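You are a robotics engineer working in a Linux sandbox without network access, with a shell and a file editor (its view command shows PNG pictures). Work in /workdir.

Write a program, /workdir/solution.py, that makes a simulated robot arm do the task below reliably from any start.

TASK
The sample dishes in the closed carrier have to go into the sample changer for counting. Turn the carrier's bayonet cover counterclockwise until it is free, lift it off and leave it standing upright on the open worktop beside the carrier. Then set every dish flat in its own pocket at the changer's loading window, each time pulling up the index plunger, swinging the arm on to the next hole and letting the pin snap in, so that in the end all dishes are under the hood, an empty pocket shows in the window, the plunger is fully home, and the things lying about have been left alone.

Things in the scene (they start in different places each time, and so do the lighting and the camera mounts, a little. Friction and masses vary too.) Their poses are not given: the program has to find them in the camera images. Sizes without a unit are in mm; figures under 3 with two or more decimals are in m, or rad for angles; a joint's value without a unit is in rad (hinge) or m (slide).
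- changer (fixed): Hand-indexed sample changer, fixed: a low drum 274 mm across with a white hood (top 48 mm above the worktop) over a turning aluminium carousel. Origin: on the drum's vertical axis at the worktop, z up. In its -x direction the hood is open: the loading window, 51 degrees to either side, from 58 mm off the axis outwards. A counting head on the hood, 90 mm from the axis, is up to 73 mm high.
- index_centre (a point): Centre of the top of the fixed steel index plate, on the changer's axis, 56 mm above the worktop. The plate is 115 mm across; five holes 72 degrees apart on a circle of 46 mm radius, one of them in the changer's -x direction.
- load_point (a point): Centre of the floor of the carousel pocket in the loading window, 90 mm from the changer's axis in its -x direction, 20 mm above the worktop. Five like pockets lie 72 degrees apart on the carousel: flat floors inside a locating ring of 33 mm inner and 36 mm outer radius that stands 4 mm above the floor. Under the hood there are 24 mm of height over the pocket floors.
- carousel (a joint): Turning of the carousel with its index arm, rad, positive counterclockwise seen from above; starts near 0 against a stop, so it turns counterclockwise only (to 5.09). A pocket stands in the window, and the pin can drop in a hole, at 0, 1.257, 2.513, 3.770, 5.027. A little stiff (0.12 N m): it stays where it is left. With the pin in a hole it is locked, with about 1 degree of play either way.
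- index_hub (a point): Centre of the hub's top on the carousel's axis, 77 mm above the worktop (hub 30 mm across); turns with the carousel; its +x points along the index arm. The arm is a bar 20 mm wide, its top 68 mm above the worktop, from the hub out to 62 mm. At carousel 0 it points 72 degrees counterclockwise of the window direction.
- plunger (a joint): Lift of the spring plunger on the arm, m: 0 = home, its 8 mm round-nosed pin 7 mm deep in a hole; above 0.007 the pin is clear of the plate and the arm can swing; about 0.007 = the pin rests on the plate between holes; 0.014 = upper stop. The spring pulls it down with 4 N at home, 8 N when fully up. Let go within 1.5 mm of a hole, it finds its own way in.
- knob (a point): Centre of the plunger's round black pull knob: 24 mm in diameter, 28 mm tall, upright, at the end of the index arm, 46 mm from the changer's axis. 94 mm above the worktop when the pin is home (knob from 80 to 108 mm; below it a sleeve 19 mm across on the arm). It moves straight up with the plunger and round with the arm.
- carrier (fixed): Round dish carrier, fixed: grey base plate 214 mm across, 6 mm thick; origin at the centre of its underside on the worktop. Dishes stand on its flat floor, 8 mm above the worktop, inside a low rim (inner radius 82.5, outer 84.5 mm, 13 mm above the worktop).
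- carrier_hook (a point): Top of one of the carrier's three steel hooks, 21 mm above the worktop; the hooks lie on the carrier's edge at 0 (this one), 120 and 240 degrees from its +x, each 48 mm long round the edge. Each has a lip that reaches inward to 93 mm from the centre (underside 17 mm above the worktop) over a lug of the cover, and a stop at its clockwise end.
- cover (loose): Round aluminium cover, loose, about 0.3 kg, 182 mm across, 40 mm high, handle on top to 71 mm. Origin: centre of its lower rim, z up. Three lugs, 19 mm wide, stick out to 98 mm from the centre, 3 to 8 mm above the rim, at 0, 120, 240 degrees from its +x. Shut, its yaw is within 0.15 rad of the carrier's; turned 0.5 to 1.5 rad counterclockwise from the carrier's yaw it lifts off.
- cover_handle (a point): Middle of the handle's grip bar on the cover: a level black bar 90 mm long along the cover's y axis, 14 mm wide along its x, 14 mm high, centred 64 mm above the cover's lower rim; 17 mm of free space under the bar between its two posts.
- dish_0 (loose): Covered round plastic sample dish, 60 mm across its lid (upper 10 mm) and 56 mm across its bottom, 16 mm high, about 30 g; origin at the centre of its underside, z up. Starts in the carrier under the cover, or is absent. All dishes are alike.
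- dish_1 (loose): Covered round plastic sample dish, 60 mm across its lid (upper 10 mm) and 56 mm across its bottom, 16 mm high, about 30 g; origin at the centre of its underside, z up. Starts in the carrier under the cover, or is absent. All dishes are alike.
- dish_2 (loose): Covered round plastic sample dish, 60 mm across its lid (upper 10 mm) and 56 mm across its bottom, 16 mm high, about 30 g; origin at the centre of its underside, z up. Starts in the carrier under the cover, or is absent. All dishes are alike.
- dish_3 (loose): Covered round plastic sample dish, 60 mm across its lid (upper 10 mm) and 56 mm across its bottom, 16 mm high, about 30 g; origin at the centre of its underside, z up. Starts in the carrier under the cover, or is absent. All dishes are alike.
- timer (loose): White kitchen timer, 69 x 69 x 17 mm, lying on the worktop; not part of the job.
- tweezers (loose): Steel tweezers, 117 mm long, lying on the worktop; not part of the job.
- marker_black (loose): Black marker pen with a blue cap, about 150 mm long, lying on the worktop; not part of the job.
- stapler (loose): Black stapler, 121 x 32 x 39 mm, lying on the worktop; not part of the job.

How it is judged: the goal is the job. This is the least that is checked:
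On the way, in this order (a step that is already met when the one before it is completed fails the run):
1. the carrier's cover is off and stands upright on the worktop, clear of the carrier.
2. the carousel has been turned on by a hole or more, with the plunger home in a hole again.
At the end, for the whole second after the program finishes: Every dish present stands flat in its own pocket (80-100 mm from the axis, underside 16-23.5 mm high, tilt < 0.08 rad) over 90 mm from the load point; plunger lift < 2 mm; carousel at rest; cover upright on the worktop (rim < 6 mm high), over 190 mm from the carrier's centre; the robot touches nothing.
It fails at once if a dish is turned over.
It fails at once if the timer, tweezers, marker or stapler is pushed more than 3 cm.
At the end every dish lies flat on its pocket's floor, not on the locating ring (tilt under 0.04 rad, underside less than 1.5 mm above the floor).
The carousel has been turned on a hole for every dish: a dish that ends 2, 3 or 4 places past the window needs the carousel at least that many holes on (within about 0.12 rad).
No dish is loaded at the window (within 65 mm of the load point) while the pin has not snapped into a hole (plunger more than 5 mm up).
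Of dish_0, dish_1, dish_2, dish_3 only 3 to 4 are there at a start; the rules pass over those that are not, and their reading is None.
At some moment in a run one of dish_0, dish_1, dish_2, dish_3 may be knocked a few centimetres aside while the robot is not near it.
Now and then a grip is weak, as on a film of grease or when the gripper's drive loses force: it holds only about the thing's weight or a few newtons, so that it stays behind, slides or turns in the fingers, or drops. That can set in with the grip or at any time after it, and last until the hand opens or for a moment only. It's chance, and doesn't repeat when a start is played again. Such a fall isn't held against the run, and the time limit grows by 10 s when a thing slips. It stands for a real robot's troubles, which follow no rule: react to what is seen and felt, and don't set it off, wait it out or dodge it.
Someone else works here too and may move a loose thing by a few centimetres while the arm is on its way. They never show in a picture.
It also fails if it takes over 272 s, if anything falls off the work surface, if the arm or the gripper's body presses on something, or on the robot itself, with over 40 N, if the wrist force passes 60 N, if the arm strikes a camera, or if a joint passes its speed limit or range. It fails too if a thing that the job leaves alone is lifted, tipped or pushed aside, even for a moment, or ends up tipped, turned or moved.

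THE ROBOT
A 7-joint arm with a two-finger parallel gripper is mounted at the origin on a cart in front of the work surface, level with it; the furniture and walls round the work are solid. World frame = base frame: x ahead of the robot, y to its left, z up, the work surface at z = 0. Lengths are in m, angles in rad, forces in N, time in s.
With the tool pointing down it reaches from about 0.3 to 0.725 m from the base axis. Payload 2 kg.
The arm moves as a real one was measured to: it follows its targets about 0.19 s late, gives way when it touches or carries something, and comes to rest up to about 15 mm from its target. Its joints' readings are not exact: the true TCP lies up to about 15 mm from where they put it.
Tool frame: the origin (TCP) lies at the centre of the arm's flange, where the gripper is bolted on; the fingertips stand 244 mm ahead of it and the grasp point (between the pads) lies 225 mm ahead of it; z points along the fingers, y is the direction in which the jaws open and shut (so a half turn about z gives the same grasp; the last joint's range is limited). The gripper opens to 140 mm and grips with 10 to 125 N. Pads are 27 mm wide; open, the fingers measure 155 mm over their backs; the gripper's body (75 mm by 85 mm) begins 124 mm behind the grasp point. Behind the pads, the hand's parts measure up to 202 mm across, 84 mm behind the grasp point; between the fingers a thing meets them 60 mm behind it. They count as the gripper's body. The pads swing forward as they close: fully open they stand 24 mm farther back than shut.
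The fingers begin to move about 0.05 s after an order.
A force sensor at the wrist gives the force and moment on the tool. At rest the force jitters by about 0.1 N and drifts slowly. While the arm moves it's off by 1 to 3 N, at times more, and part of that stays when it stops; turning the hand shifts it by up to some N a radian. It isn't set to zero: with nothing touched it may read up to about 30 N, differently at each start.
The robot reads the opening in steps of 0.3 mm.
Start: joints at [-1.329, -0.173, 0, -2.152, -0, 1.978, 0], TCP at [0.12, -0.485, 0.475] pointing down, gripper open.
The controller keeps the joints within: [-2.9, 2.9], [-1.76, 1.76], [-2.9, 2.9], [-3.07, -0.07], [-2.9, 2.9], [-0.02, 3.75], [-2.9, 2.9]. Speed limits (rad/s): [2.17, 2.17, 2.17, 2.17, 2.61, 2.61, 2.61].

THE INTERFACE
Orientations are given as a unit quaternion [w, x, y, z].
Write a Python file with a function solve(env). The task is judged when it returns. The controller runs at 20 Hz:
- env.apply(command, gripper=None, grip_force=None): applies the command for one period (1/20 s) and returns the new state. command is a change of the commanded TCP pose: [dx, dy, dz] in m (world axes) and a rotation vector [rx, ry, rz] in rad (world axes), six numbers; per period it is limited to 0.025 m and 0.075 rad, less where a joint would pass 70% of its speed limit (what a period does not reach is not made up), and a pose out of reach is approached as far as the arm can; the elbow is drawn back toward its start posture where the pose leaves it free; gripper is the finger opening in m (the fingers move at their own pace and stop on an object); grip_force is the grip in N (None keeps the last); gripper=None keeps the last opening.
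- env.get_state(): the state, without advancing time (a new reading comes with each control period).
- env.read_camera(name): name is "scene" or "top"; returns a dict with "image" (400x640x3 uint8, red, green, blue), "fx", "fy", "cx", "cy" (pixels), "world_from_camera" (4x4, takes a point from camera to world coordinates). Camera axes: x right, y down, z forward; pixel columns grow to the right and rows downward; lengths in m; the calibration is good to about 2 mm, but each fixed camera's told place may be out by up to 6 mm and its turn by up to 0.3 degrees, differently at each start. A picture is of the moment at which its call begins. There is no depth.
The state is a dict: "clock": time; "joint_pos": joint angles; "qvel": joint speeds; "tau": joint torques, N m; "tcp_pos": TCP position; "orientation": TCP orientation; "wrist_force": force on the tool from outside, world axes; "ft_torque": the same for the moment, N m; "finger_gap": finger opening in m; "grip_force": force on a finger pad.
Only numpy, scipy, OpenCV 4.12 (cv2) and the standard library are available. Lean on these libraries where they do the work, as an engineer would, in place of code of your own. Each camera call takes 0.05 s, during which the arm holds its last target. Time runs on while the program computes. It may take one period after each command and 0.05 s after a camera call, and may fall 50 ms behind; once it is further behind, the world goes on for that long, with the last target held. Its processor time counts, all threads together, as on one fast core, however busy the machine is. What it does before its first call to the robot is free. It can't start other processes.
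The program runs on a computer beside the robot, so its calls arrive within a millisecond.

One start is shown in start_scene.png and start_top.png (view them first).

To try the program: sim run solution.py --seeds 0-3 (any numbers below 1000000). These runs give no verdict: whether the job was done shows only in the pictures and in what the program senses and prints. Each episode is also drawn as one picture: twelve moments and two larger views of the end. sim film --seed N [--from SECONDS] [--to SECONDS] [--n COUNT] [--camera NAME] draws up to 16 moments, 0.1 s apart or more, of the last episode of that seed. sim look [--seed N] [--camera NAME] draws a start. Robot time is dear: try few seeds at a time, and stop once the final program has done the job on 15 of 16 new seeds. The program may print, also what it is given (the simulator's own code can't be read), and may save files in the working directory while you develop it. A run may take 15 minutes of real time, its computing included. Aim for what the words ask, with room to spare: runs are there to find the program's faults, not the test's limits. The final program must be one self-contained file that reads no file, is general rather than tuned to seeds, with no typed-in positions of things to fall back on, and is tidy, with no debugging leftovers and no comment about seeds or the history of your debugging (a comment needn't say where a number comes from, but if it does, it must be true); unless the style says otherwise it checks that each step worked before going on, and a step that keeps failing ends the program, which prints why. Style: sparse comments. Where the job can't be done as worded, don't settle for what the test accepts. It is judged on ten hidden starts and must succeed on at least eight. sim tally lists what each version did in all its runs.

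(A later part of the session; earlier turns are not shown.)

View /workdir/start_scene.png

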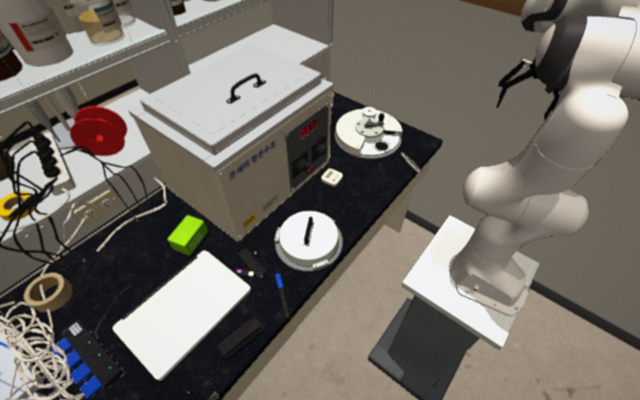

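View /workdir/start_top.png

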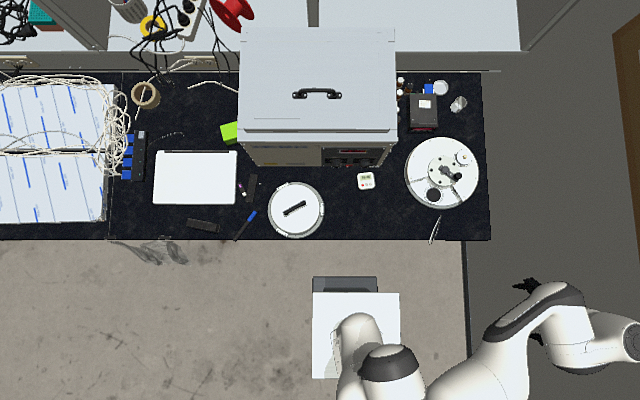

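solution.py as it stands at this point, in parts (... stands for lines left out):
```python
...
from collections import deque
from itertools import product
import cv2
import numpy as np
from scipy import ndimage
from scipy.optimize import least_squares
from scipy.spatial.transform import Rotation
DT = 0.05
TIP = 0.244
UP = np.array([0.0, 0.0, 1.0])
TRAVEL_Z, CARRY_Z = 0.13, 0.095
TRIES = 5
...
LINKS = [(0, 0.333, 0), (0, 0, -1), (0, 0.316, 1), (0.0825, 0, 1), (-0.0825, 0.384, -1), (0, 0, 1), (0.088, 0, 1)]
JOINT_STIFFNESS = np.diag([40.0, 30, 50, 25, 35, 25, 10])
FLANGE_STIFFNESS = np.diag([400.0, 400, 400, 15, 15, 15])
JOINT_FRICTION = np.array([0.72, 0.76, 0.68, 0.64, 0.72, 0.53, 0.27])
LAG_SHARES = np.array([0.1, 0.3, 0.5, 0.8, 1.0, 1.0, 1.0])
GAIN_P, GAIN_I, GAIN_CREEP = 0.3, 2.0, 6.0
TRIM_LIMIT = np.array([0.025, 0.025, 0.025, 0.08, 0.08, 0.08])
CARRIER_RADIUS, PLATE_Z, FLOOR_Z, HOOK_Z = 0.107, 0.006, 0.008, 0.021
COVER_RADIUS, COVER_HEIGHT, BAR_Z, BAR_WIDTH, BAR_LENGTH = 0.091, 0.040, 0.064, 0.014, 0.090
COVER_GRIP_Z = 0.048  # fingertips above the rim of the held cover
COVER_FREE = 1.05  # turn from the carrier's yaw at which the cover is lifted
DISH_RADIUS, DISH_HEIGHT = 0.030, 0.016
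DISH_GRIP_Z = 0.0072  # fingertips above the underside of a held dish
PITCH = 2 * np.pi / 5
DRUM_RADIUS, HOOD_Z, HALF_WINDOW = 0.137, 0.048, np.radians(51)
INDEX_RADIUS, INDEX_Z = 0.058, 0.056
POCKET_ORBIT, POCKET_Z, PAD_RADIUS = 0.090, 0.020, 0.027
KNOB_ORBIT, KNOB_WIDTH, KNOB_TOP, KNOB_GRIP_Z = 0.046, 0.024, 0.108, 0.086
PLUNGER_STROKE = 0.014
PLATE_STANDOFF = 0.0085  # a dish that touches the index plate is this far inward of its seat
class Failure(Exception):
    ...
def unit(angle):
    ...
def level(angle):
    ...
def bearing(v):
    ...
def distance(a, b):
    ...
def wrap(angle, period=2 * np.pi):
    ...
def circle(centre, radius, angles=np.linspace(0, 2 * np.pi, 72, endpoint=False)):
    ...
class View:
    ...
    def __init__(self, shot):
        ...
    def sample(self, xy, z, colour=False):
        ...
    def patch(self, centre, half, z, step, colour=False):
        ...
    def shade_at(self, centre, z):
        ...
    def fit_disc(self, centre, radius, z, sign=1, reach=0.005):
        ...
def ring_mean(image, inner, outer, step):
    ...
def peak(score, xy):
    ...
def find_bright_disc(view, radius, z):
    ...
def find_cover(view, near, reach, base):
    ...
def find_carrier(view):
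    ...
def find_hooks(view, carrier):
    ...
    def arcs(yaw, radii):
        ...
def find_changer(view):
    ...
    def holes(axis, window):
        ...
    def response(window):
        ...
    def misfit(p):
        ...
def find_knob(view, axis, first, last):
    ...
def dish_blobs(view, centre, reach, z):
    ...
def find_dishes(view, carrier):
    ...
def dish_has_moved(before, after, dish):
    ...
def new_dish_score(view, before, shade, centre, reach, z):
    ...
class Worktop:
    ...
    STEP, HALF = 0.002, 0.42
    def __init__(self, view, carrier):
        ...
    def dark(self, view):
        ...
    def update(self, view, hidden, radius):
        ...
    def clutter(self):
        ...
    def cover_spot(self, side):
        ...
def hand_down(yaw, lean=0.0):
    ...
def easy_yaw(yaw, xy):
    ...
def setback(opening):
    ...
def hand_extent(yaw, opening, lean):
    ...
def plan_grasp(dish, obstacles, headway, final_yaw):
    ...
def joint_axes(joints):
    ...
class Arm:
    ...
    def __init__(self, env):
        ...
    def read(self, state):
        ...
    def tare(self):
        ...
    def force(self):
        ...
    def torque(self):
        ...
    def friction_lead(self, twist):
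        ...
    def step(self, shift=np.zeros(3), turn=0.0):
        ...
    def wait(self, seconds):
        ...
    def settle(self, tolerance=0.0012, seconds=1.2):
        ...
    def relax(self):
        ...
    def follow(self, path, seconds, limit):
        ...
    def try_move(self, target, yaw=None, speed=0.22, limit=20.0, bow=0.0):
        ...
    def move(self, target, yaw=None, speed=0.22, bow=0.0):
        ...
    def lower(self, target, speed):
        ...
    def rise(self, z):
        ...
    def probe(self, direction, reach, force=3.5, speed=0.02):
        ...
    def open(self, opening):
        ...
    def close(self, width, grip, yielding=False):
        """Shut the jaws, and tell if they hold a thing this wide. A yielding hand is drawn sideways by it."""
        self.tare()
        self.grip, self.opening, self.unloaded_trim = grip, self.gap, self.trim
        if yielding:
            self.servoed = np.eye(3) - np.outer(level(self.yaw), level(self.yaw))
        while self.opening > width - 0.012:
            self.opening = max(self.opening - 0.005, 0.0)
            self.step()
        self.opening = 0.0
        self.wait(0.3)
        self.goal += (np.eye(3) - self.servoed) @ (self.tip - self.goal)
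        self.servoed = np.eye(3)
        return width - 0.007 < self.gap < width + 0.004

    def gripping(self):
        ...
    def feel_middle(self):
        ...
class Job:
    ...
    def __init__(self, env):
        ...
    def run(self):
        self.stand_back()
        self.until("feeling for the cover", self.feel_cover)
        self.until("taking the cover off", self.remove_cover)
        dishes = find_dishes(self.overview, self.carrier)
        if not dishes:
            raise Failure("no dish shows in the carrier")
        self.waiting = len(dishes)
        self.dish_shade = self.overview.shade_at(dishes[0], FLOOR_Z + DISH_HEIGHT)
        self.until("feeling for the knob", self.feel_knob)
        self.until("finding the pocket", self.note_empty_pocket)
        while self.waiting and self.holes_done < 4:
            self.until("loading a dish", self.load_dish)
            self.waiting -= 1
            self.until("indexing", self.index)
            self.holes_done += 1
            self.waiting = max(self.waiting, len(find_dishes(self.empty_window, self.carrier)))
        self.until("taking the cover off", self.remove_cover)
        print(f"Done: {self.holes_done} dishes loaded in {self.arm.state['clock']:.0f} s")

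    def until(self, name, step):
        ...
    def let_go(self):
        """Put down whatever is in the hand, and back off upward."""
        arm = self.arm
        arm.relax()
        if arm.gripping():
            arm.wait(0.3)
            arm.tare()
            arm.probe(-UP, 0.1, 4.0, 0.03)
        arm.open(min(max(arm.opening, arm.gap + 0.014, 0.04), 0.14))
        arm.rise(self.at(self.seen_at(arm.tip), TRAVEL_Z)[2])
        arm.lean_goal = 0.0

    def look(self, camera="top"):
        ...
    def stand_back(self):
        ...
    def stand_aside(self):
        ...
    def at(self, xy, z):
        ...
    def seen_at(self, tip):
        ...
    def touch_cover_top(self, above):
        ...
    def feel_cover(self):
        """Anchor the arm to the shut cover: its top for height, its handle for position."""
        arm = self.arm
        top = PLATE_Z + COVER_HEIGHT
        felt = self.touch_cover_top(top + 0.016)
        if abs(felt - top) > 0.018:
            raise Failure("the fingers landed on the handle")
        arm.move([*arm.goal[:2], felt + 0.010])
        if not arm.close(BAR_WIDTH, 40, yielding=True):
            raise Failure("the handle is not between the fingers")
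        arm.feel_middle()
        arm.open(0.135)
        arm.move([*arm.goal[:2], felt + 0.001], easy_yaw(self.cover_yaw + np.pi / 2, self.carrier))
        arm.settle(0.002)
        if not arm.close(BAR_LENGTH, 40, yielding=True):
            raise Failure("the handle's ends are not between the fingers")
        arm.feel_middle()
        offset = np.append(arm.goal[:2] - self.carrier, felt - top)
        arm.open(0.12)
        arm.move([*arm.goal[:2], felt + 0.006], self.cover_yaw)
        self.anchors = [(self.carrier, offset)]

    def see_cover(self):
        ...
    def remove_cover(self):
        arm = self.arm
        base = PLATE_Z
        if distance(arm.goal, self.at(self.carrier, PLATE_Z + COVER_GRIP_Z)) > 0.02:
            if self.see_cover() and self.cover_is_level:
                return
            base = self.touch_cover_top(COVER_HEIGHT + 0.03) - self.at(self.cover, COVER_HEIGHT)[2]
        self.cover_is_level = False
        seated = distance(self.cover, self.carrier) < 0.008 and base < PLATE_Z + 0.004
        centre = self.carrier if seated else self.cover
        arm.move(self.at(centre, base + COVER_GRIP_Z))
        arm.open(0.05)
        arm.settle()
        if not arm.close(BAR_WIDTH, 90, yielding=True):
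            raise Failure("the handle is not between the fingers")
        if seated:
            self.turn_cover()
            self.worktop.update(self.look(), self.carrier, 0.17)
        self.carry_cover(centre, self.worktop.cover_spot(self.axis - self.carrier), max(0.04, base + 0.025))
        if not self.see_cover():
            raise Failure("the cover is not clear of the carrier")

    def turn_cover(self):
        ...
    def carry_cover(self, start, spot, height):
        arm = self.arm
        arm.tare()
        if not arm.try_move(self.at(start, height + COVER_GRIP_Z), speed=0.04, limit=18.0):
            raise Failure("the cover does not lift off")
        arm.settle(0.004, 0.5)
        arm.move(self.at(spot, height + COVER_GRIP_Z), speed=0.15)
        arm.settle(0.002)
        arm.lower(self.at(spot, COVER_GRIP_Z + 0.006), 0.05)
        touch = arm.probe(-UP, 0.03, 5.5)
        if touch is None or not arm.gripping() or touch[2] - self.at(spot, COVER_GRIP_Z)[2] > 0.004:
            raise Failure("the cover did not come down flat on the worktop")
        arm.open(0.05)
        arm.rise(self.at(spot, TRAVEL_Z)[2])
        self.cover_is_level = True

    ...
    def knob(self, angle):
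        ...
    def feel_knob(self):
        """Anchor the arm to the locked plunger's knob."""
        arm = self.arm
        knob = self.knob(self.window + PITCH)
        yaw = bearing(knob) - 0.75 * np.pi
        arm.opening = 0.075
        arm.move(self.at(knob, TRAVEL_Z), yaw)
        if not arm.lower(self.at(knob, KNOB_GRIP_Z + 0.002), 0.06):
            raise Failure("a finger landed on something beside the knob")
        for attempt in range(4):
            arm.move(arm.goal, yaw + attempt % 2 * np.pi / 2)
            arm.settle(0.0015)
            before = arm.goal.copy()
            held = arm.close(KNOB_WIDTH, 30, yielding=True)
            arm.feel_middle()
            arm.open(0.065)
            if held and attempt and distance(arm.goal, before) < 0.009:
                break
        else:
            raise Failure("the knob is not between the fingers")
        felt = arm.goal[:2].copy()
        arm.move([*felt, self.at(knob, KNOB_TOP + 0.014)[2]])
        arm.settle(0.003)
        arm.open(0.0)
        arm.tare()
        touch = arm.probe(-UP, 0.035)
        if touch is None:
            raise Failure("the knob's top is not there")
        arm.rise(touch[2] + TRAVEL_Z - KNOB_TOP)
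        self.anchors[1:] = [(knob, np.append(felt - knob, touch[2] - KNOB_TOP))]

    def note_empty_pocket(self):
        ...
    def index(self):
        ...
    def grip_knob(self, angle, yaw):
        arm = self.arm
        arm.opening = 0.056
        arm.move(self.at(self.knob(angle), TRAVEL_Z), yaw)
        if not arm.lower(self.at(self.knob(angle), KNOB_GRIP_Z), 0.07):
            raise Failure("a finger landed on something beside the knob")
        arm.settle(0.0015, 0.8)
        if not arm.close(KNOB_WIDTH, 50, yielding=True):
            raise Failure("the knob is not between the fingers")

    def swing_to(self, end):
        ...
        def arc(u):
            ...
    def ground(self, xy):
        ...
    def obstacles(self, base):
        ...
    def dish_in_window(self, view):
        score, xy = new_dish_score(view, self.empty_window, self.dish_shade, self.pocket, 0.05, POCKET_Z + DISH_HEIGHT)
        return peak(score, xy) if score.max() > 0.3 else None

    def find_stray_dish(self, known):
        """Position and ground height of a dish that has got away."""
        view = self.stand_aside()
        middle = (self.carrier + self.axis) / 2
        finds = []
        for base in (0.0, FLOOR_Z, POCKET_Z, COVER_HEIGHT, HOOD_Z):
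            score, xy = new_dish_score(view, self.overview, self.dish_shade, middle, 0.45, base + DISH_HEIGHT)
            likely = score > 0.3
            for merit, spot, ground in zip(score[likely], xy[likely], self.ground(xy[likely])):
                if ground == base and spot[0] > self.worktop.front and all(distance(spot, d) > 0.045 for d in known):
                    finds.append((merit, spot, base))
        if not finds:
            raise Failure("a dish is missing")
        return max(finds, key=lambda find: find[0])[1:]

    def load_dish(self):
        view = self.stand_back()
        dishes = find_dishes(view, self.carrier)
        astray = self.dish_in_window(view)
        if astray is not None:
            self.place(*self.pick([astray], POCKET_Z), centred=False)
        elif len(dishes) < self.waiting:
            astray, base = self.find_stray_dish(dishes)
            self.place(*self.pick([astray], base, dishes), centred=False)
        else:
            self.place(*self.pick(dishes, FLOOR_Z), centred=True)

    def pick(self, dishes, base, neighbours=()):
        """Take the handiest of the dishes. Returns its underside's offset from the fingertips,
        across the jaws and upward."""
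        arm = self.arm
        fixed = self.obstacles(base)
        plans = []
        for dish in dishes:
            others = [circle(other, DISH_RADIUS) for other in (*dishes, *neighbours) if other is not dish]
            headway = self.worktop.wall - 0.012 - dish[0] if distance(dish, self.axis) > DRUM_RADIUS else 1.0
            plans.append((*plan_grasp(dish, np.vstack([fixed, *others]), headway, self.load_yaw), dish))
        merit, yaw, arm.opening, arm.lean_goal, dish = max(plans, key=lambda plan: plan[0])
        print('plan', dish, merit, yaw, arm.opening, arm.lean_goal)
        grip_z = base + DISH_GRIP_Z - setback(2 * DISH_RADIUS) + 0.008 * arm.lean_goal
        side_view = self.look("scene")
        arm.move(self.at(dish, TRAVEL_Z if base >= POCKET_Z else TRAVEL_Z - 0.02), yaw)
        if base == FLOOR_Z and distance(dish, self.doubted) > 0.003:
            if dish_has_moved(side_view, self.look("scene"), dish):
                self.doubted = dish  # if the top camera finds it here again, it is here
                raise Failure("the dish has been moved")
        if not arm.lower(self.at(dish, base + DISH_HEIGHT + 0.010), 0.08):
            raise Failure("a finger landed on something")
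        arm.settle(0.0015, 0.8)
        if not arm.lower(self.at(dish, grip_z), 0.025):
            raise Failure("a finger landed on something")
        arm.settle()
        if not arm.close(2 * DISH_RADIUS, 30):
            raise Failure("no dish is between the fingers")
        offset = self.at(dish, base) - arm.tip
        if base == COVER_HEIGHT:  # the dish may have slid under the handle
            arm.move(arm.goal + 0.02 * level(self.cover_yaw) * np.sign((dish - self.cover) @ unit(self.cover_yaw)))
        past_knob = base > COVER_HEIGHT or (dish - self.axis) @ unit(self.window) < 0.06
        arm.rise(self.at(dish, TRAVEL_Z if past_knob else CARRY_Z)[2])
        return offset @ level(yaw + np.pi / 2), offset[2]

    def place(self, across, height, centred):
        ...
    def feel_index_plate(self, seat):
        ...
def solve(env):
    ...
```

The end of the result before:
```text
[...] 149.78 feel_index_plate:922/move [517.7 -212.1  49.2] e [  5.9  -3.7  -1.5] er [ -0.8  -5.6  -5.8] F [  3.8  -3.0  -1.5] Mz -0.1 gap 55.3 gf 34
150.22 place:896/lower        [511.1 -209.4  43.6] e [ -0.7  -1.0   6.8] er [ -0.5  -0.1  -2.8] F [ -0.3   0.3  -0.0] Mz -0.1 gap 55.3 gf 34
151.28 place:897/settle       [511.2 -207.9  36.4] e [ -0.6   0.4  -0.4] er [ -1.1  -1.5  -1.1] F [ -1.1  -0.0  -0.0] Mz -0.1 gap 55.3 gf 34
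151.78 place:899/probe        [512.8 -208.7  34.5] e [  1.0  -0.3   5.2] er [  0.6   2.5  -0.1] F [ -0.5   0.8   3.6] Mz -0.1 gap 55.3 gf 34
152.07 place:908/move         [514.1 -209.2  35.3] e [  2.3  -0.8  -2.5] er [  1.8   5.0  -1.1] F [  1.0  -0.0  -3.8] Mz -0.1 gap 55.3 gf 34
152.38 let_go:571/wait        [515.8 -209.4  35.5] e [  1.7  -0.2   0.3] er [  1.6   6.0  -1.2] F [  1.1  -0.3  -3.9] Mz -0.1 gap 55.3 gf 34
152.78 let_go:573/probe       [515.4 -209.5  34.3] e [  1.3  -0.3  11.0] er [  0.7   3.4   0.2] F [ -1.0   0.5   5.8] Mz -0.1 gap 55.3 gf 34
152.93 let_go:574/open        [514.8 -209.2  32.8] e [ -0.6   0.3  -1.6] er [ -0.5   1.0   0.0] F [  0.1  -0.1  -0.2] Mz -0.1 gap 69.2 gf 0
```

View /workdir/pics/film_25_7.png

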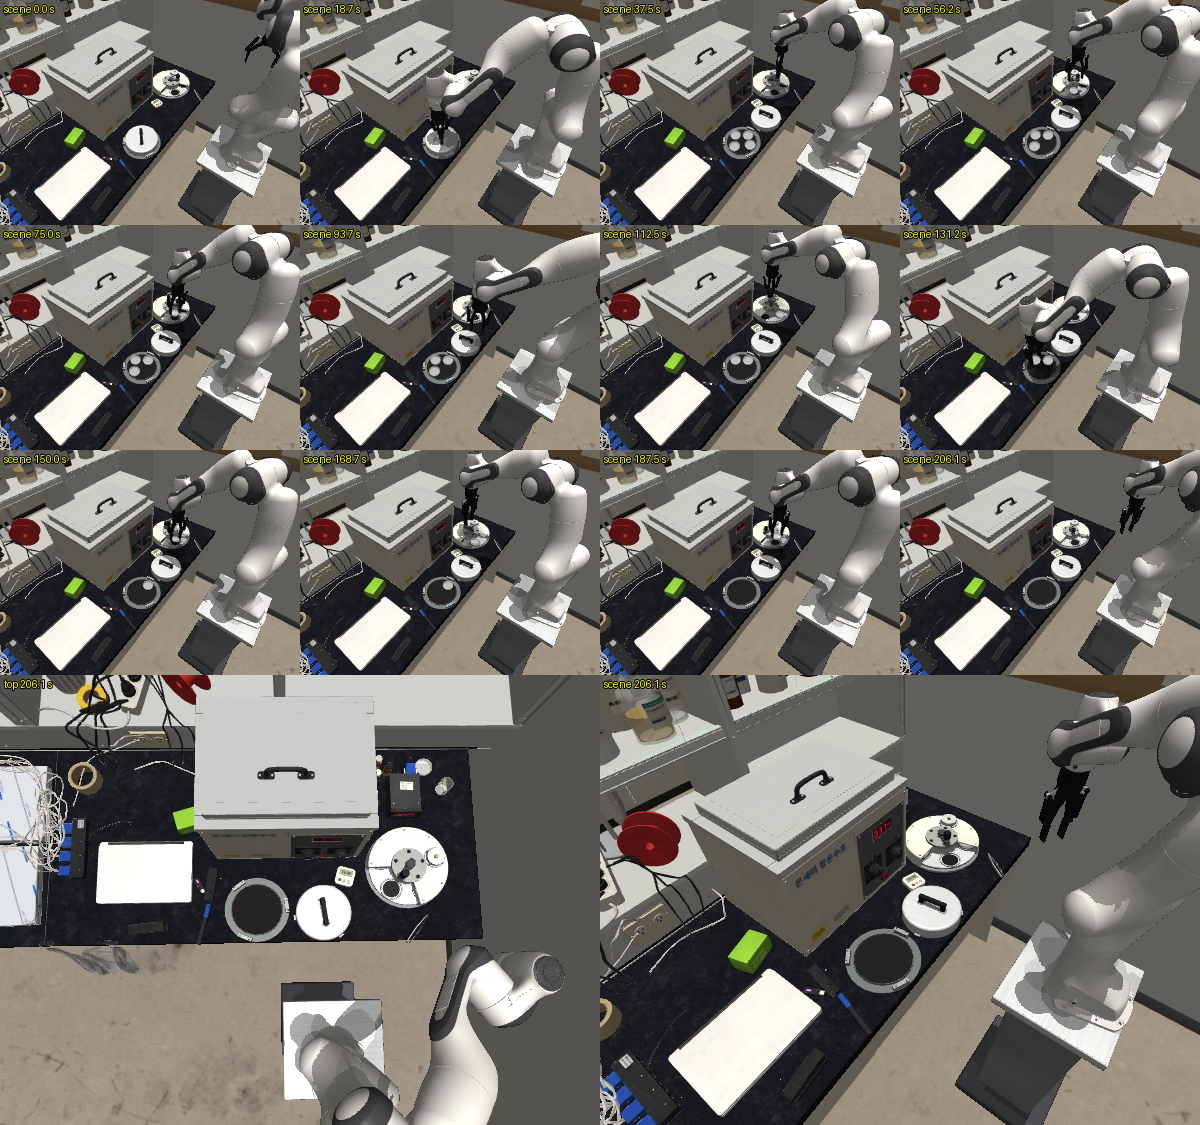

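```bash
cd /workdir; python3 - <<'E'
import re
s=open('solution.py').read()
def rep(a,b,n=1):
    global s
    assert s.count(a)==n,a
    s=s.replace(a,b)
def between(a,b,new):
    global s
    i=s.index(a); j=s.index(b,i); s=s[:i]+new+s[j:]
s=re.sub(r"\n *print\('(plan|seat|plate)'.*","",s)
rep("merit, yaw, arm.opening, arm.lean_goal, dish =","_, yaw, arm.opening, arm.lean_goal, dish =")
rep("        return width - 0.007 < self.gap < width + 0.004\n","        return width - 0.007 < self.gap < width + 0.004 and self.state[\"grip_force\"] > grip / 2\n")
rep('tell if they hold a thing this wide. A yielding hand is drawn sideways by it.','tell if they firmly hold a thing this wide. A yielding hand is drawn to it.')
rep('"the handle is not between the fingers"','"no firm grip on the handle"',2)
rep('''"the handle's ends are not between the fingers"''','''"no firm grip on the handle's ends"''')
rep('"the knob is not between the fingers"','"no firm grip on the knob"',2)
rep('"no dish is between the fingers"','"no firm grip on the dish"')
rep("        arm.open(min(max(arm.opening, arm.gap + 0.014, 0.04), 0.14))\n","        if arm.opening == 0:\n            arm.open(np.clip(arm.gap + 0.016, 0.04, 0.14))\n")
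rep("        arm.move(self.at(spot, height + COVER_GRIP_Z), speed=0.15)\n","""        middle = bearing(spot) - np.pi / 2
        arm.move(self.at(spot, height + COVER_GRIP_Z), np.clip(arm.yaw, middle - 2.0, middle + 2.0), speed=0.15)
""")
rep('''        if not finds:
            raise Failure("a dish is missing")
        return max(finds, key=lambda find: find[0])[1:]
''','''        return max(finds, key=lambda find: find[0])[1:] if finds else None
''')
rep('"""Position and ground height of a dish that has got away."""','"""Position and ground height of a dish that has got away, or None."""')
rep("        return peak(score, xy) if score.max() > 0.3 else None","        return (peak(score, xy), POCKET_Z) if score.max() > 0.3 else None")
between("        astray = self.dish_in_window(view)","    def pick",'''        stray = self.dish_in_window(view)
        if not stray and len(dishes) < self.waiting:
            stray = self.find_stray_dish(dishes)
        if stray:
            self.place(*self.pick([stray[0]], stray[1], dishes), centred=False)
        elif dishes:
            self.place(*self.pick(dishes, FLOOR_Z), centred=True)
        else:
            raise Failure("a dish is missing")

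''')
rep('''        self.until("taking the cover off", self.remove_cover)
        print(''','''        self.until("checking the cover", self.remove_cover)
        print(''')
open('solution.py','w').write(s)
E
sed -n '/^class Job/,$p' solution.py; awk 'length>120' solution.py
cat > exp2.py <<'E'

_pg=plan_grasp
def plan_grasp(d,o,h,f):
    r=_pg(d,o,0.045,f);print(r);return r
E
cat solution.py exp2.py harness.py > x.py; sim run x.py --seeds 8
```

```text
class Job:
    """Positions are kept as the top camera sees them, and turned into arm readings by `at`."""

    def __init__(self, env):
        self.env = env
        self.arm = Arm(env)
        view = self.look()
        self.carrier = find_carrier(view)
        hook_yaw, self.hooks = find_hooks(view, self.carrier)
        self.axis, self.window = find_changer(view)
        self.load_point = self.axis + POCKET_ORBIT * unit(self.window)
        self.load_yaw = easy_yaw(self.window + np.pi / 2, self.load_point)
        self.worktop = Worktop(view, self.carrier)
        self.cover, yaw = find_cover(view, self.carrier, 0.01, PLATE_Z)
        self.cover_yaw = easy_yaw(yaw + COVER_FREE / 2, self.carrier) - COVER_FREE / 2
        self.free_yaw = self.cover_yaw + COVER_FREE - np.clip(wrap(yaw - hook_yaw, np.pi / 3), -0.15, 0.15)
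        self.cover_is_level = False
        self.anchors = []
        self.overview = None  # the whole worktop once the cover is off
        self.empty_window = self.pocket = None  # picture and centre of the pocket that is to be filled
        self.dish_shade = None
        self.doubted = np.zeros(2)
        self.knob_angle = self.window + PITCH  # None while it has to be looked up
        self.waiting = 0
        self.holes_done = 0

    def run(self):
        self.stand_back()
        self.until("feeling for the cover", self.feel_cover)
        self.until("taking the cover off", self.remove_cover)
        dishes = find_dishes(self.overview, self.carrier)
        if not dishes:
            raise Failure("no dish shows in the carrier")
        self.waiting = len(dishes)
        self.dish_shade = self.overview.shade_at(dishes[0], FLOOR_Z + DISH_HEIGHT)
        self.until("feeling for the knob", self.feel_knob)
        self.until("finding the pocket", self.note_empty_pocket)
        while self.waiting and self.holes_done < 4:
            self.until("loading a dish", self.load_dish)
            self.waiting -= 1
            self.until("indexing", self.index)
            self.holes_done += 1
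            self.waiting = max(self.waiting, len(find_dishes(self.empty_window, self.carrier)))
        self.until("checking the cover", self.remove_cover)
        print(f"Done: {self.holes_done} dishes loaded in {self.arm.state['clock']:.0f} s")

    def until(self, name, step):
        """Repeat a step, which begins by looking at how things stand, until it has worked."""
        for _ in range(TRIES):
            try:
                return step()
            except Failure as failure:
                print(f"{self.arm.state['clock']:.0f} s, {name}: {failure}")
                self.let_go()
        raise Failure(f"{name} failed {TRIES} times")

    def let_go(self):
        """Put down whatever is in the hand, and back off upward."""
        arm = self.arm
        arm.relax()
        if arm.gripping():
            arm.wait(0.3)
            arm.tare()
            arm.probe(-UP, 0.1, 4.0, 0.03)
        if arm.opening == 0:
            arm.open(np.clip(arm.gap + 0.016, 0.04, 0.14))
        arm.rise(self.at(self.seen_at(arm.tip), TRAVEL_Z)[2])
        arm.lean_goal = 0.0

    def look(self, camera="top"):
        return View(self.env.read_camera(camera))

    def stand_back(self):
        """Look from between carrier and changer, where the arm hides neither."""
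        between = 0.35 * unit(bearing(0.62 * self.carrier + 0.38 * self.axis))
        if distance(self.arm.goal, self.at(between, TRAVEL_Z)) > 0.005:
            self.arm.move(self.at(between, TRAVEL_Z), np.clip(self.arm.yaw, -3.0, 0.0))
        return self.look()

    def stand_aside(self):
        """Look from beyond the changer, where the arm hides nothing on the worktop."""
        aside = 0.44 * unit(bearing(self.axis) - 0.55)
        if self.arm.goal[1] > self.carrier[1] - CARRIER_RADIUS:
            self.stand_back()
        self.arm.move(self.at(aside, TRAVEL_Z + 0.01), np.clip(self.arm.yaw, -3.6, -1.6))
        return self.look()

    def at(self, xy, z):
        """The arm's reading at a seen point: shifted, turned and scaled to match the anchors."""
        point = np.array([*xy, z])
        if not self.anchors:
            return point
        seen, offset = self.anchors[0]
        if len(self.anchors) == 1:
            return point + offset
        share = complex(*(xy - seen)) / complex(*(self.anchors[1][0] - seen))
        change = self.anchors[1][1] - offset
        shift = share * complex(*change[:2])
        return point + offset + [shift.real, shift.imag, share.real * change[2]]

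    def seen_at(self, tip):
        return 2 * tip[:2] - self.at(tip[:2], 0)[:2]

    # ------------------------------------------------------------ cover

    def touch_cover_top(self, above):
        """Come down astride the handle from a height, and return the arm's reading of the cover's top."""
        arm = self.arm
        arm.opening = 0.08
        arm.move(self.at(self.cover, TRAVEL_Z), self.cover_yaw)
        arm.lower(self.at(self.cover, above), 0.07)
        touch = arm.probe(-UP, above - COVER_HEIGHT + 0.03)
        if touch is None:
            raise Failure("the cover's top is not where it was seen")
        return touch[2] + setback(0.08)

    def feel_cover(self):
        """Anchor the arm to the shut cover: its top for height, its handle for position."""
        arm = self.arm
        top = PLATE_Z + COVER_HEIGHT
        felt = self.touch_cover_top(top + 0.016)
        if abs(felt - top) > 0.018:
            raise Failure("the fingers landed on the handle")
        arm.move([*arm.goal[:2], felt + 0.010])
        if not arm.close(BAR_WIDTH, 40, yielding=True):
            raise Failure("no firm grip on the handle")
        arm.feel_middle()
        arm.open(0.135)
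        arm.move([*arm.goal[:2], felt + 0.001], easy_yaw(self.cover_yaw + np.pi / 2, self.carrier))
        arm.settle(0.002)
        if not arm.close(BAR_LENGTH, 40, yielding=True):
            raise Failure("no firm grip on the handle's ends")
        arm.feel_middle()
        offset = np.append(arm.goal[:2] - self.carrier, felt - top)
        arm.open(0.12)
        arm.move([*arm.goal[:2], felt + 0.006], self.cover_yaw)
        self.anchors = [(self.carrier, offset)]

    def see_cover(self):
        """Find the cover anew; True if it stands on the worktop clear of the carrier."""
        self.overview = self.stand_aside()
        self.cover, yaw = find_cover(self.overview, self.cover, 0.3, 0.0)
        self.worktop.update(self.overview, self.cover, COVER_RADIUS + 0.016)
        self.cover_yaw = easy_yaw(yaw, self.cover)
        if distance(self.cover, self.carrier) < 0.008:
            self.cover_yaw = self.free_yaw + wrap(yaw - self.free_yaw + 0.4, np.pi) - 0.4
        return distance(self.cover, self.carrier) > 0.202

    def remove_cover(self):
        arm = self.arm
        base = PLATE_Z
        if distance(arm.goal, self.at(self.carrier, PLATE_Z + COVER_GRIP_Z)) > 0.02:
            if self.see_cover() and self.cover_is_level:
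                return
            base = self.touch_cover_top(COVER_HEIGHT + 0.03) - self.at(self.cover, COVER_HEIGHT)[2]
        self.cover_is_level = False
        seated = distance(self.cover, self.carrier) < 0.008 and base < PLATE_Z + 0.004
        centre = self.carrier if seated else self.cover
        arm.move(self.at(centre, base + COVER_GRIP_Z))
        arm.open(0.05)
        arm.settle()
        if not arm.close(BAR_WIDTH, 90, yielding=True):
            raise Failure("no firm grip on the handle")
        if seated:
            self.turn_cover()
            self.worktop.update(self.look(), self.carrier, 0.17)
        self.carry_cover(centre, self.worktop.cover_spot(self.axis - self.carrier), max(0.04, base + 0.025))
        if not self.see_cover():
            raise Failure("the cover is not clear of the carrier")

    def turn_cover(self):
        arm = self.arm
        centre, yaw = self.at(self.carrier, PLATE_Z + COVER_GRIP_Z), arm.yaw
        if not arm.follow(lambda u: (centre, yaw + u * (self.free_yaw - yaw)), 2.2, 25.0):
            raise Failure("the cover does not turn")
        arm.wait(0.3)
        while abs(arm.torque) > 1.2 and arm.yaw < self.free_yaw + 0.28:  # the bayonet has stiff spots
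            arm.step(turn=0.015)

    def carry_cover(self, start, spot, height):
        arm = self.arm
        arm.tare()
        if not arm.try_move(self.at(start, height + COVER_GRIP_Z), speed=0.04, limit=18.0):
            raise Failure("the cover does not lift off")
        arm.settle(0.004, 0.5)
        middle = bearing(spot) - np.pi / 2
        arm.move(self.at(spot, height + COVER_GRIP_Z), np.clip(arm.yaw, middle - 2.0, middle + 2.0), speed=0.15)
        arm.settle(0.002)
        arm.lower(self.at(spot, COVER_GRIP_Z + 0.006), 0.05)
        touch = arm.probe(-UP, 0.03, 5.5)
        if touch is None or not arm.gripping() or touch[2] - self.at(spot, COVER_GRIP_Z)[2] > 0.004:
            raise Failure("the cover did not come down flat on the worktop")
        arm.open(0.05)
        arm.rise(self.at(spot, TRAVEL_Z)[2])
        self.cover_is_level = True

    # ------------------------------------------------------------ changer

    def knob(self, angle):
        return self.axis + KNOB_ORBIT * unit(angle)

    def feel_knob(self):
        """Anchor the arm to the locked plunger's knob."""
        arm = self.arm
        knob = self.knob(self.window + PITCH)
        yaw = bearing(knob) - 0.75 * np.pi
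        arm.opening = 0.075
        arm.move(self.at(knob, TRAVEL_Z), yaw)
        if not arm.lower(self.at(knob, KNOB_GRIP_Z + 0.002), 0.06):
            raise Failure("a finger landed on something beside the knob")
        for attempt in range(4):
            arm.move(arm.goal, yaw + attempt % 2 * np.pi / 2)
            arm.settle(0.0015)
            before = arm.goal.copy()
            held = arm.close(KNOB_WIDTH, 30, yielding=True)
            arm.feel_middle()
            arm.open(0.065)
            if held and attempt and distance(arm.goal, before) < 0.009:
                break
        else:
            raise Failure("no firm grip on the knob")
        felt = arm.goal[:2].copy()
        arm.move([*felt, self.at(knob, KNOB_TOP + 0.014)[2]])
        arm.settle(0.003)
        arm.open(0.0)
        arm.tare()
        touch = arm.probe(-UP, 0.035)
        if touch is None:
            raise Failure("the knob's top is not there")
        arm.rise(touch[2] + TRAVEL_Z - KNOB_TOP)
        self.anchors[1:] = [(knob, np.append(felt - knob, touch[2] - KNOB_TOP))]

    def note_empty_pocket(self):
        view = self.stand_back()
        pad, found = view.fit_disc(self.load_point, PAD_RADIUS, POCKET_Z, -1)
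        dark = view.shade_at(pad, POCKET_Z) < 0.6 * self.dish_shade
        if found < 0.7 or not dark or distance(pad, self.load_point) > 0.004:
            raise Failure("no empty pocket stands at the load point")
        self.empty_window, self.pocket = view, pad

    def index(self):
        end = self.window + PITCH * (self.holes_done + 2)
        start, self.knob_angle = self.knob_angle, None
        if start is None:
            start = find_knob(self.stand_back(), self.axis, end - PITCH, end + 0.3)
        late = end - 0.25 * PITCH
        self.grip_knob(start, easy_yaw(late + np.pi / 2, self.axis) + start - late)
        self.swing_to(end)
        self.note_empty_pocket()
        if abs(find_knob(self.empty_window, self.axis, end - PITCH, end + PITCH) - end) > 0.35:
            raise Failure("the index arm is not at the next hole")
        self.knob_angle = end

    def grip_knob(self, angle, yaw):
        arm = self.arm
        arm.opening = 0.056
        arm.move(self.at(self.knob(angle), TRAVEL_Z), yaw)
        if not arm.lower(self.at(self.knob(angle), KNOB_GRIP_Z), 0.07):
            raise Failure("a finger landed on something beside the knob")
        arm.settle(0.0015, 0.8)
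        if not arm.close(KNOB_WIDTH, 50, yielding=True):
            raise Failure("no firm grip on the knob")

    def swing_to(self, end):
        """Pull the plunger to its upper stop, swing the arm, feel the pin enter the hole and let it snap home."""
        arm = self.arm
        gripped, yaw = arm.tip[2], arm.yaw
        top = arm.probe(UP, 0.04, 10.5, 0.02)
        if top is None or top[2] - gripped > PLUNGER_STROKE + 0.005:
            raise Failure("the knob slipped")
        turn = wrap(end - bearing(self.seen_at(top) - self.axis))

        def arc(u):
            return np.append(self.at(self.knob(end - (1 - u) * turn), 0)[:2], top[2] - 0.0015), yaw + u * turn

        if not arm.follow(arc, 0.8 + 1.3 * abs(turn), 20.0):
            raise Failure("the index arm does not swing")
        arm.settle(0.001, 0.6)
        while arm.tip[2] > top[2] - PLUNGER_STROKE + 0.0045:
            if arm.force[2] > 3.0 or arm.goal[2] < top[2] - 0.035:
                raise Failure("the pin rests on the plate")
            arm.step(-0.02 * DT * UP)
        if arm.force[2] > -1.5:
            raise Failure("the spring does not draw the pin in")
        arm.relax()
        arm.open(0.056)
        arm.rise(self.at(self.knob(end), TRAVEL_Z)[2])

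    # ------------------------------------------------------------ dishes

    def ground(self, xy):
        """Height of what a dish stands on at each of these points."""
        off_axis = distance(xy, self.axis)
        in_window = (xy - self.axis) @ unit(self.window) > off_axis * np.cos(HALF_WINDOW)
        return np.select([off_axis < INDEX_RADIUS, (off_axis < DRUM_RADIUS) & in_window, off_axis < DRUM_RADIUS,
                          distance(xy, self.cover) < COVER_RADIUS, distance(xy, self.carrier) < CARRIER_RADIUS],
                         [INDEX_Z, POCKET_Z, HOOD_Z, COVER_HEIGHT, FLOOR_Z], 0.0)

    def obstacles(self, base):
        """Outlines of the things that the fingers could hit when they grip a dish at height base."""
        spoke = np.linspace(INDEX_RADIUS, DRUM_RADIUS, 16)[:, None]
        bar = np.linspace(-BAR_LENGTH / 2, BAR_LENGTH / 2, 16)[:, None] * unit(self.cover_yaw + np.pi / 2)
        shapes = [(HOOK_Z, self.hooks), (POCKET_Z, self.worktop.clutter()),
                  (POCKET_Z, circle(self.axis, DRUM_RADIUS)), (INDEX_Z, circle(self.axis, INDEX_RADIUS)),
                  (COVER_HEIGHT, circle(self.cover, COVER_RADIUS))]
        for side in (1, -1):
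            shapes.append((HOOD_Z, self.axis + spoke * unit(self.window + side * HALF_WINDOW)))
            shapes.append((BAR_Z, self.cover + bar + side * BAR_WIDTH / 2 * unit(self.cover_yaw)))
        return np.vstack([points for top, points in shapes if top > base + 0.012])

    def dish_in_window(self, view):
        score, xy = new_dish_score(view, self.empty_window, self.dish_shade, self.pocket, 0.05, POCKET_Z + DISH_HEIGHT)
        return (peak(score, xy), POCKET_Z) if score.max() > 0.3 else None

    def find_stray_dish(self, known):
        """Position and ground height of a dish that has got away, or None."""
        view = self.stand_aside()
        middle = (self.carrier + self.axis) / 2
        finds = []
        for base in (0.0, FLOOR_Z, POCKET_Z, COVER_HEIGHT, HOOD_Z):
            score, xy = new_dish_score(view, self.overview, self.dish_shade, middle, 0.45, base + DISH_HEIGHT)
            likely = score > 0.3
            for merit, spot, ground in zip(score[likely], xy[likely], self.ground(xy[likely])):
                if ground == base and spot[0] > self.worktop.front and all(distance(spot, d) > 0.045 for d in known):
                    finds.append((merit, spot, base))
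        return max(finds, key=lambda find: find[0])[1:] if finds else None

    def load_dish(self):
        view = self.stand_back()
        dishes = find_dishes(view, self.carrier)
        stray = self.dish_in_window(view)
        if not stray and len(dishes) < self.waiting:
            stray = self.find_stray_dish(dishes)
        if stray:
            self.place(*self.pick([stray[0]], stray[1], dishes), centred=False)
        elif dishes:
            self.place(*self.pick(dishes, FLOOR_Z), centred=True)
        else:
            raise Failure("a dish is missing")

    def pick(self, dishes, base, neighbours=()):
        """Take the handiest of the dishes. Returns its underside's offset from the fingertips,
        across the jaws and upward."""
        arm = self.arm
        fixed = self.obstacles(base)
        plans = []
        for dish in dishes:
            others = [circle(other, DISH_RADIUS) for other in (*dishes, *neighbours) if other is not dish]
            headway = self.worktop.wall - 0.012 - dish[0] if distance(dish, self.axis) > DRUM_RADIUS else 1.0
            plans.append((*plan_grasp(dish, np.vstack([fixed, *others]), headway, self.load_yaw), dish))
        _, yaw, arm.opening, arm.lean_goal, dish = max(plans, key=lambda plan: plan[0])
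        grip_z = base + DISH_GRIP_Z - setback(2 * DISH_RADIUS) + 0.008 * arm.lean_goal
        side_view = self.look("scene")
        arm.move(self.at(dish, TRAVEL_Z if base >= POCKET_Z else TRAVEL_Z - 0.02), yaw)
        if base == FLOOR_Z and distance(dish, self.doubted) > 0.003:
            if dish_has_moved(side_view, self.look("scene"), dish):
                self.doubted = dish  # if the top camera finds it here again, it is here
                raise Failure("the dish has been moved")
        if not arm.lower(self.at(dish, base + DISH_HEIGHT + 0.010), 0.08):
            raise Failure("a finger landed on something")
        arm.settle(0.0015, 0.8)
        if not arm.lower(self.at(dish, grip_z), 0.025):
            raise Failure("a finger landed on something")
        arm.settle()
        if not arm.close(2 * DISH_RADIUS, 30):
            raise Failure("no firm grip on the dish")
        offset = self.at(dish, base) - arm.tip
        if base == COVER_HEIGHT:  # the dish may have slid under the handle
            arm.move(arm.goal + 0.02 * level(self.cover_yaw) * np.sign((dish - self.cover) @ unit(self.cover_yaw)))
        past_knob = base > COVER_HEIGHT or (dish - self.axis) @ unit(self.window) < 0.06
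        arm.rise(self.at(dish, TRAVEL_Z if past_knob else CARRY_Z)[2])
        return offset @ level(yaw + np.pi / 2), offset[2]

    def place(self, across, height, centred):
        """Set the held dish in the pocket. The height at which it lands tells the floor from the ring."""
        arm = self.arm
        outward = level(self.window)
        seat = self.at(self.pocket, POCKET_Z) + 0.001 * outward
        seat -= across * level(self.load_yaw + np.pi / 2) + height * UP
        outside = seat + 0.013 * outward  # lets the dish pass the index plate
        arm.move([*outside[:2], arm.goal[2]], self.load_yaw, bow=min(0.03, 0.1 * distance(outside[:2], arm.goal[:2])))
        for feel in ((False, True) if centred else (True,)):
            if not arm.lower(outside + (0.023 if feel else 0.014) * UP, 0.07):
                raise Failure("the dish met something above the pocket")
            if feel:
                seat = self.feel_index_plate(seat)
            arm.lower(seat + 0.009 * UP, 0.03)
            arm.settle(0.001)
            arm.tare()
            touch = arm.probe(-UP, 0.022, 3.0, 0.015)
            if not arm.gripping():
                raise Failure("the dish slipped out of the fingers")
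            if touch is not None and -0.003 < touch[2] - seat[2] < 0.0015:
                arm.open(0.074)
                arm.rise(self.at(self.pocket, TRAVEL_Z)[2])
                arm.lean_goal = 0.0
                return
            arm.move(seat + 0.010 * UP)
        raise Failure("the dish does not sit on the pocket's floor")

    def feel_index_plate(self, seat):
        """Correct the seat for where the dish really is in the fingers, by touching the plate's edge with it."""
        arm = self.arm
        outward = level(self.window)
        arm.settle(0.002)
        arm.tare()
        touch = arm.probe(-outward, 0.045, 2.5)
        if touch is None or not arm.gripping():
            raise Failure("the dish does not meet the index plate")
        seat = seat + outward * (outward @ (touch - seat) + PLATE_STANDOFF)
        arm.move([*seat[:2], arm.goal[2]])
        return seat


def solve(env):
    try:
        Job(env).run()
    except Failure as failure:
        print(f"Stopped: {failure}")
seed 8: ran (78.68 s, 0.23 s of it while the program computed)
  peaks (forces smoothed over 0.04 s; joint_speed as a share of its limit): {'wrist_N': 11.25, 'joint_speed': 0.73}; upsets: ['dish_3 knocked at 25.8 s']
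  printed:
    (np.float64(-0.006007145033778142), np.float64(-1.725805102454282), 0.082, 0.2)
    (np.float64(-0.006012229257646102), np.float64(-1.7342788089008818), 0.082, 0.2)
    (np.float64(0.004996260463771784), np.float64(-1.70766415244368), 0.082, 0.2)
    51 s, loading a dish: a finger landed on something
    (np.float64(-0.006007277720518232), np.float64(-1.7260262470210987), 0.082, 0.2)
    (np.float64(-0.006012271378050685), np.float64(-1.7343490095751868), 0.082, 0.2)
    (np.float64(0.004996339540154474), np.float64(-1.7077959464148313), 0.082, 0.2)
    57 s, loading a dish: a finger landed on something
    (np.float64(-0.006007213779574176), np.float64(-1.7259196787810047), 0.082, 0.2)
    (np.float64(-0.006012229107269578), np.float64(-1.734278558273342), 0.082, 0.2)
    (np.float64(0.004996266729328994), np.float64(-1.7076745950390304), 0.082, 0.2)
    63 s, loading a dish: a finger landed on something
    (np.float64(-0.006007187257374159), np.float64(-1.7258754751143102), 0.082, 0.2)
    (np.float64(-0.006012301358380734), np.float64(-1.7343989767919354), 0.082, 0.2)
    (np.float64(0.004996229681603022), np.float64(-1.7076128488290765), 0.082, 0.2)
    70 s, loading a dish: a finger landed on something
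    (np.float64(-0.006007214206701939), np.float64(-1.72592039066061), 0.082, 0.2)
    (np.float64(-0.006012247795207099), np.float64(-1.7343097048358764), 0.082, 0.2)
    (np.float64(0.004996204771750725), np.float64(-1.707571332408582), 0.082, 0.2)
    76 s, loading a dish: a finger landed on something
    Stopped: loading a dish failed 5 times
    log 1541
seed 8 drawn, picture: /workdir/pics/film_26_8.png
1 run
```

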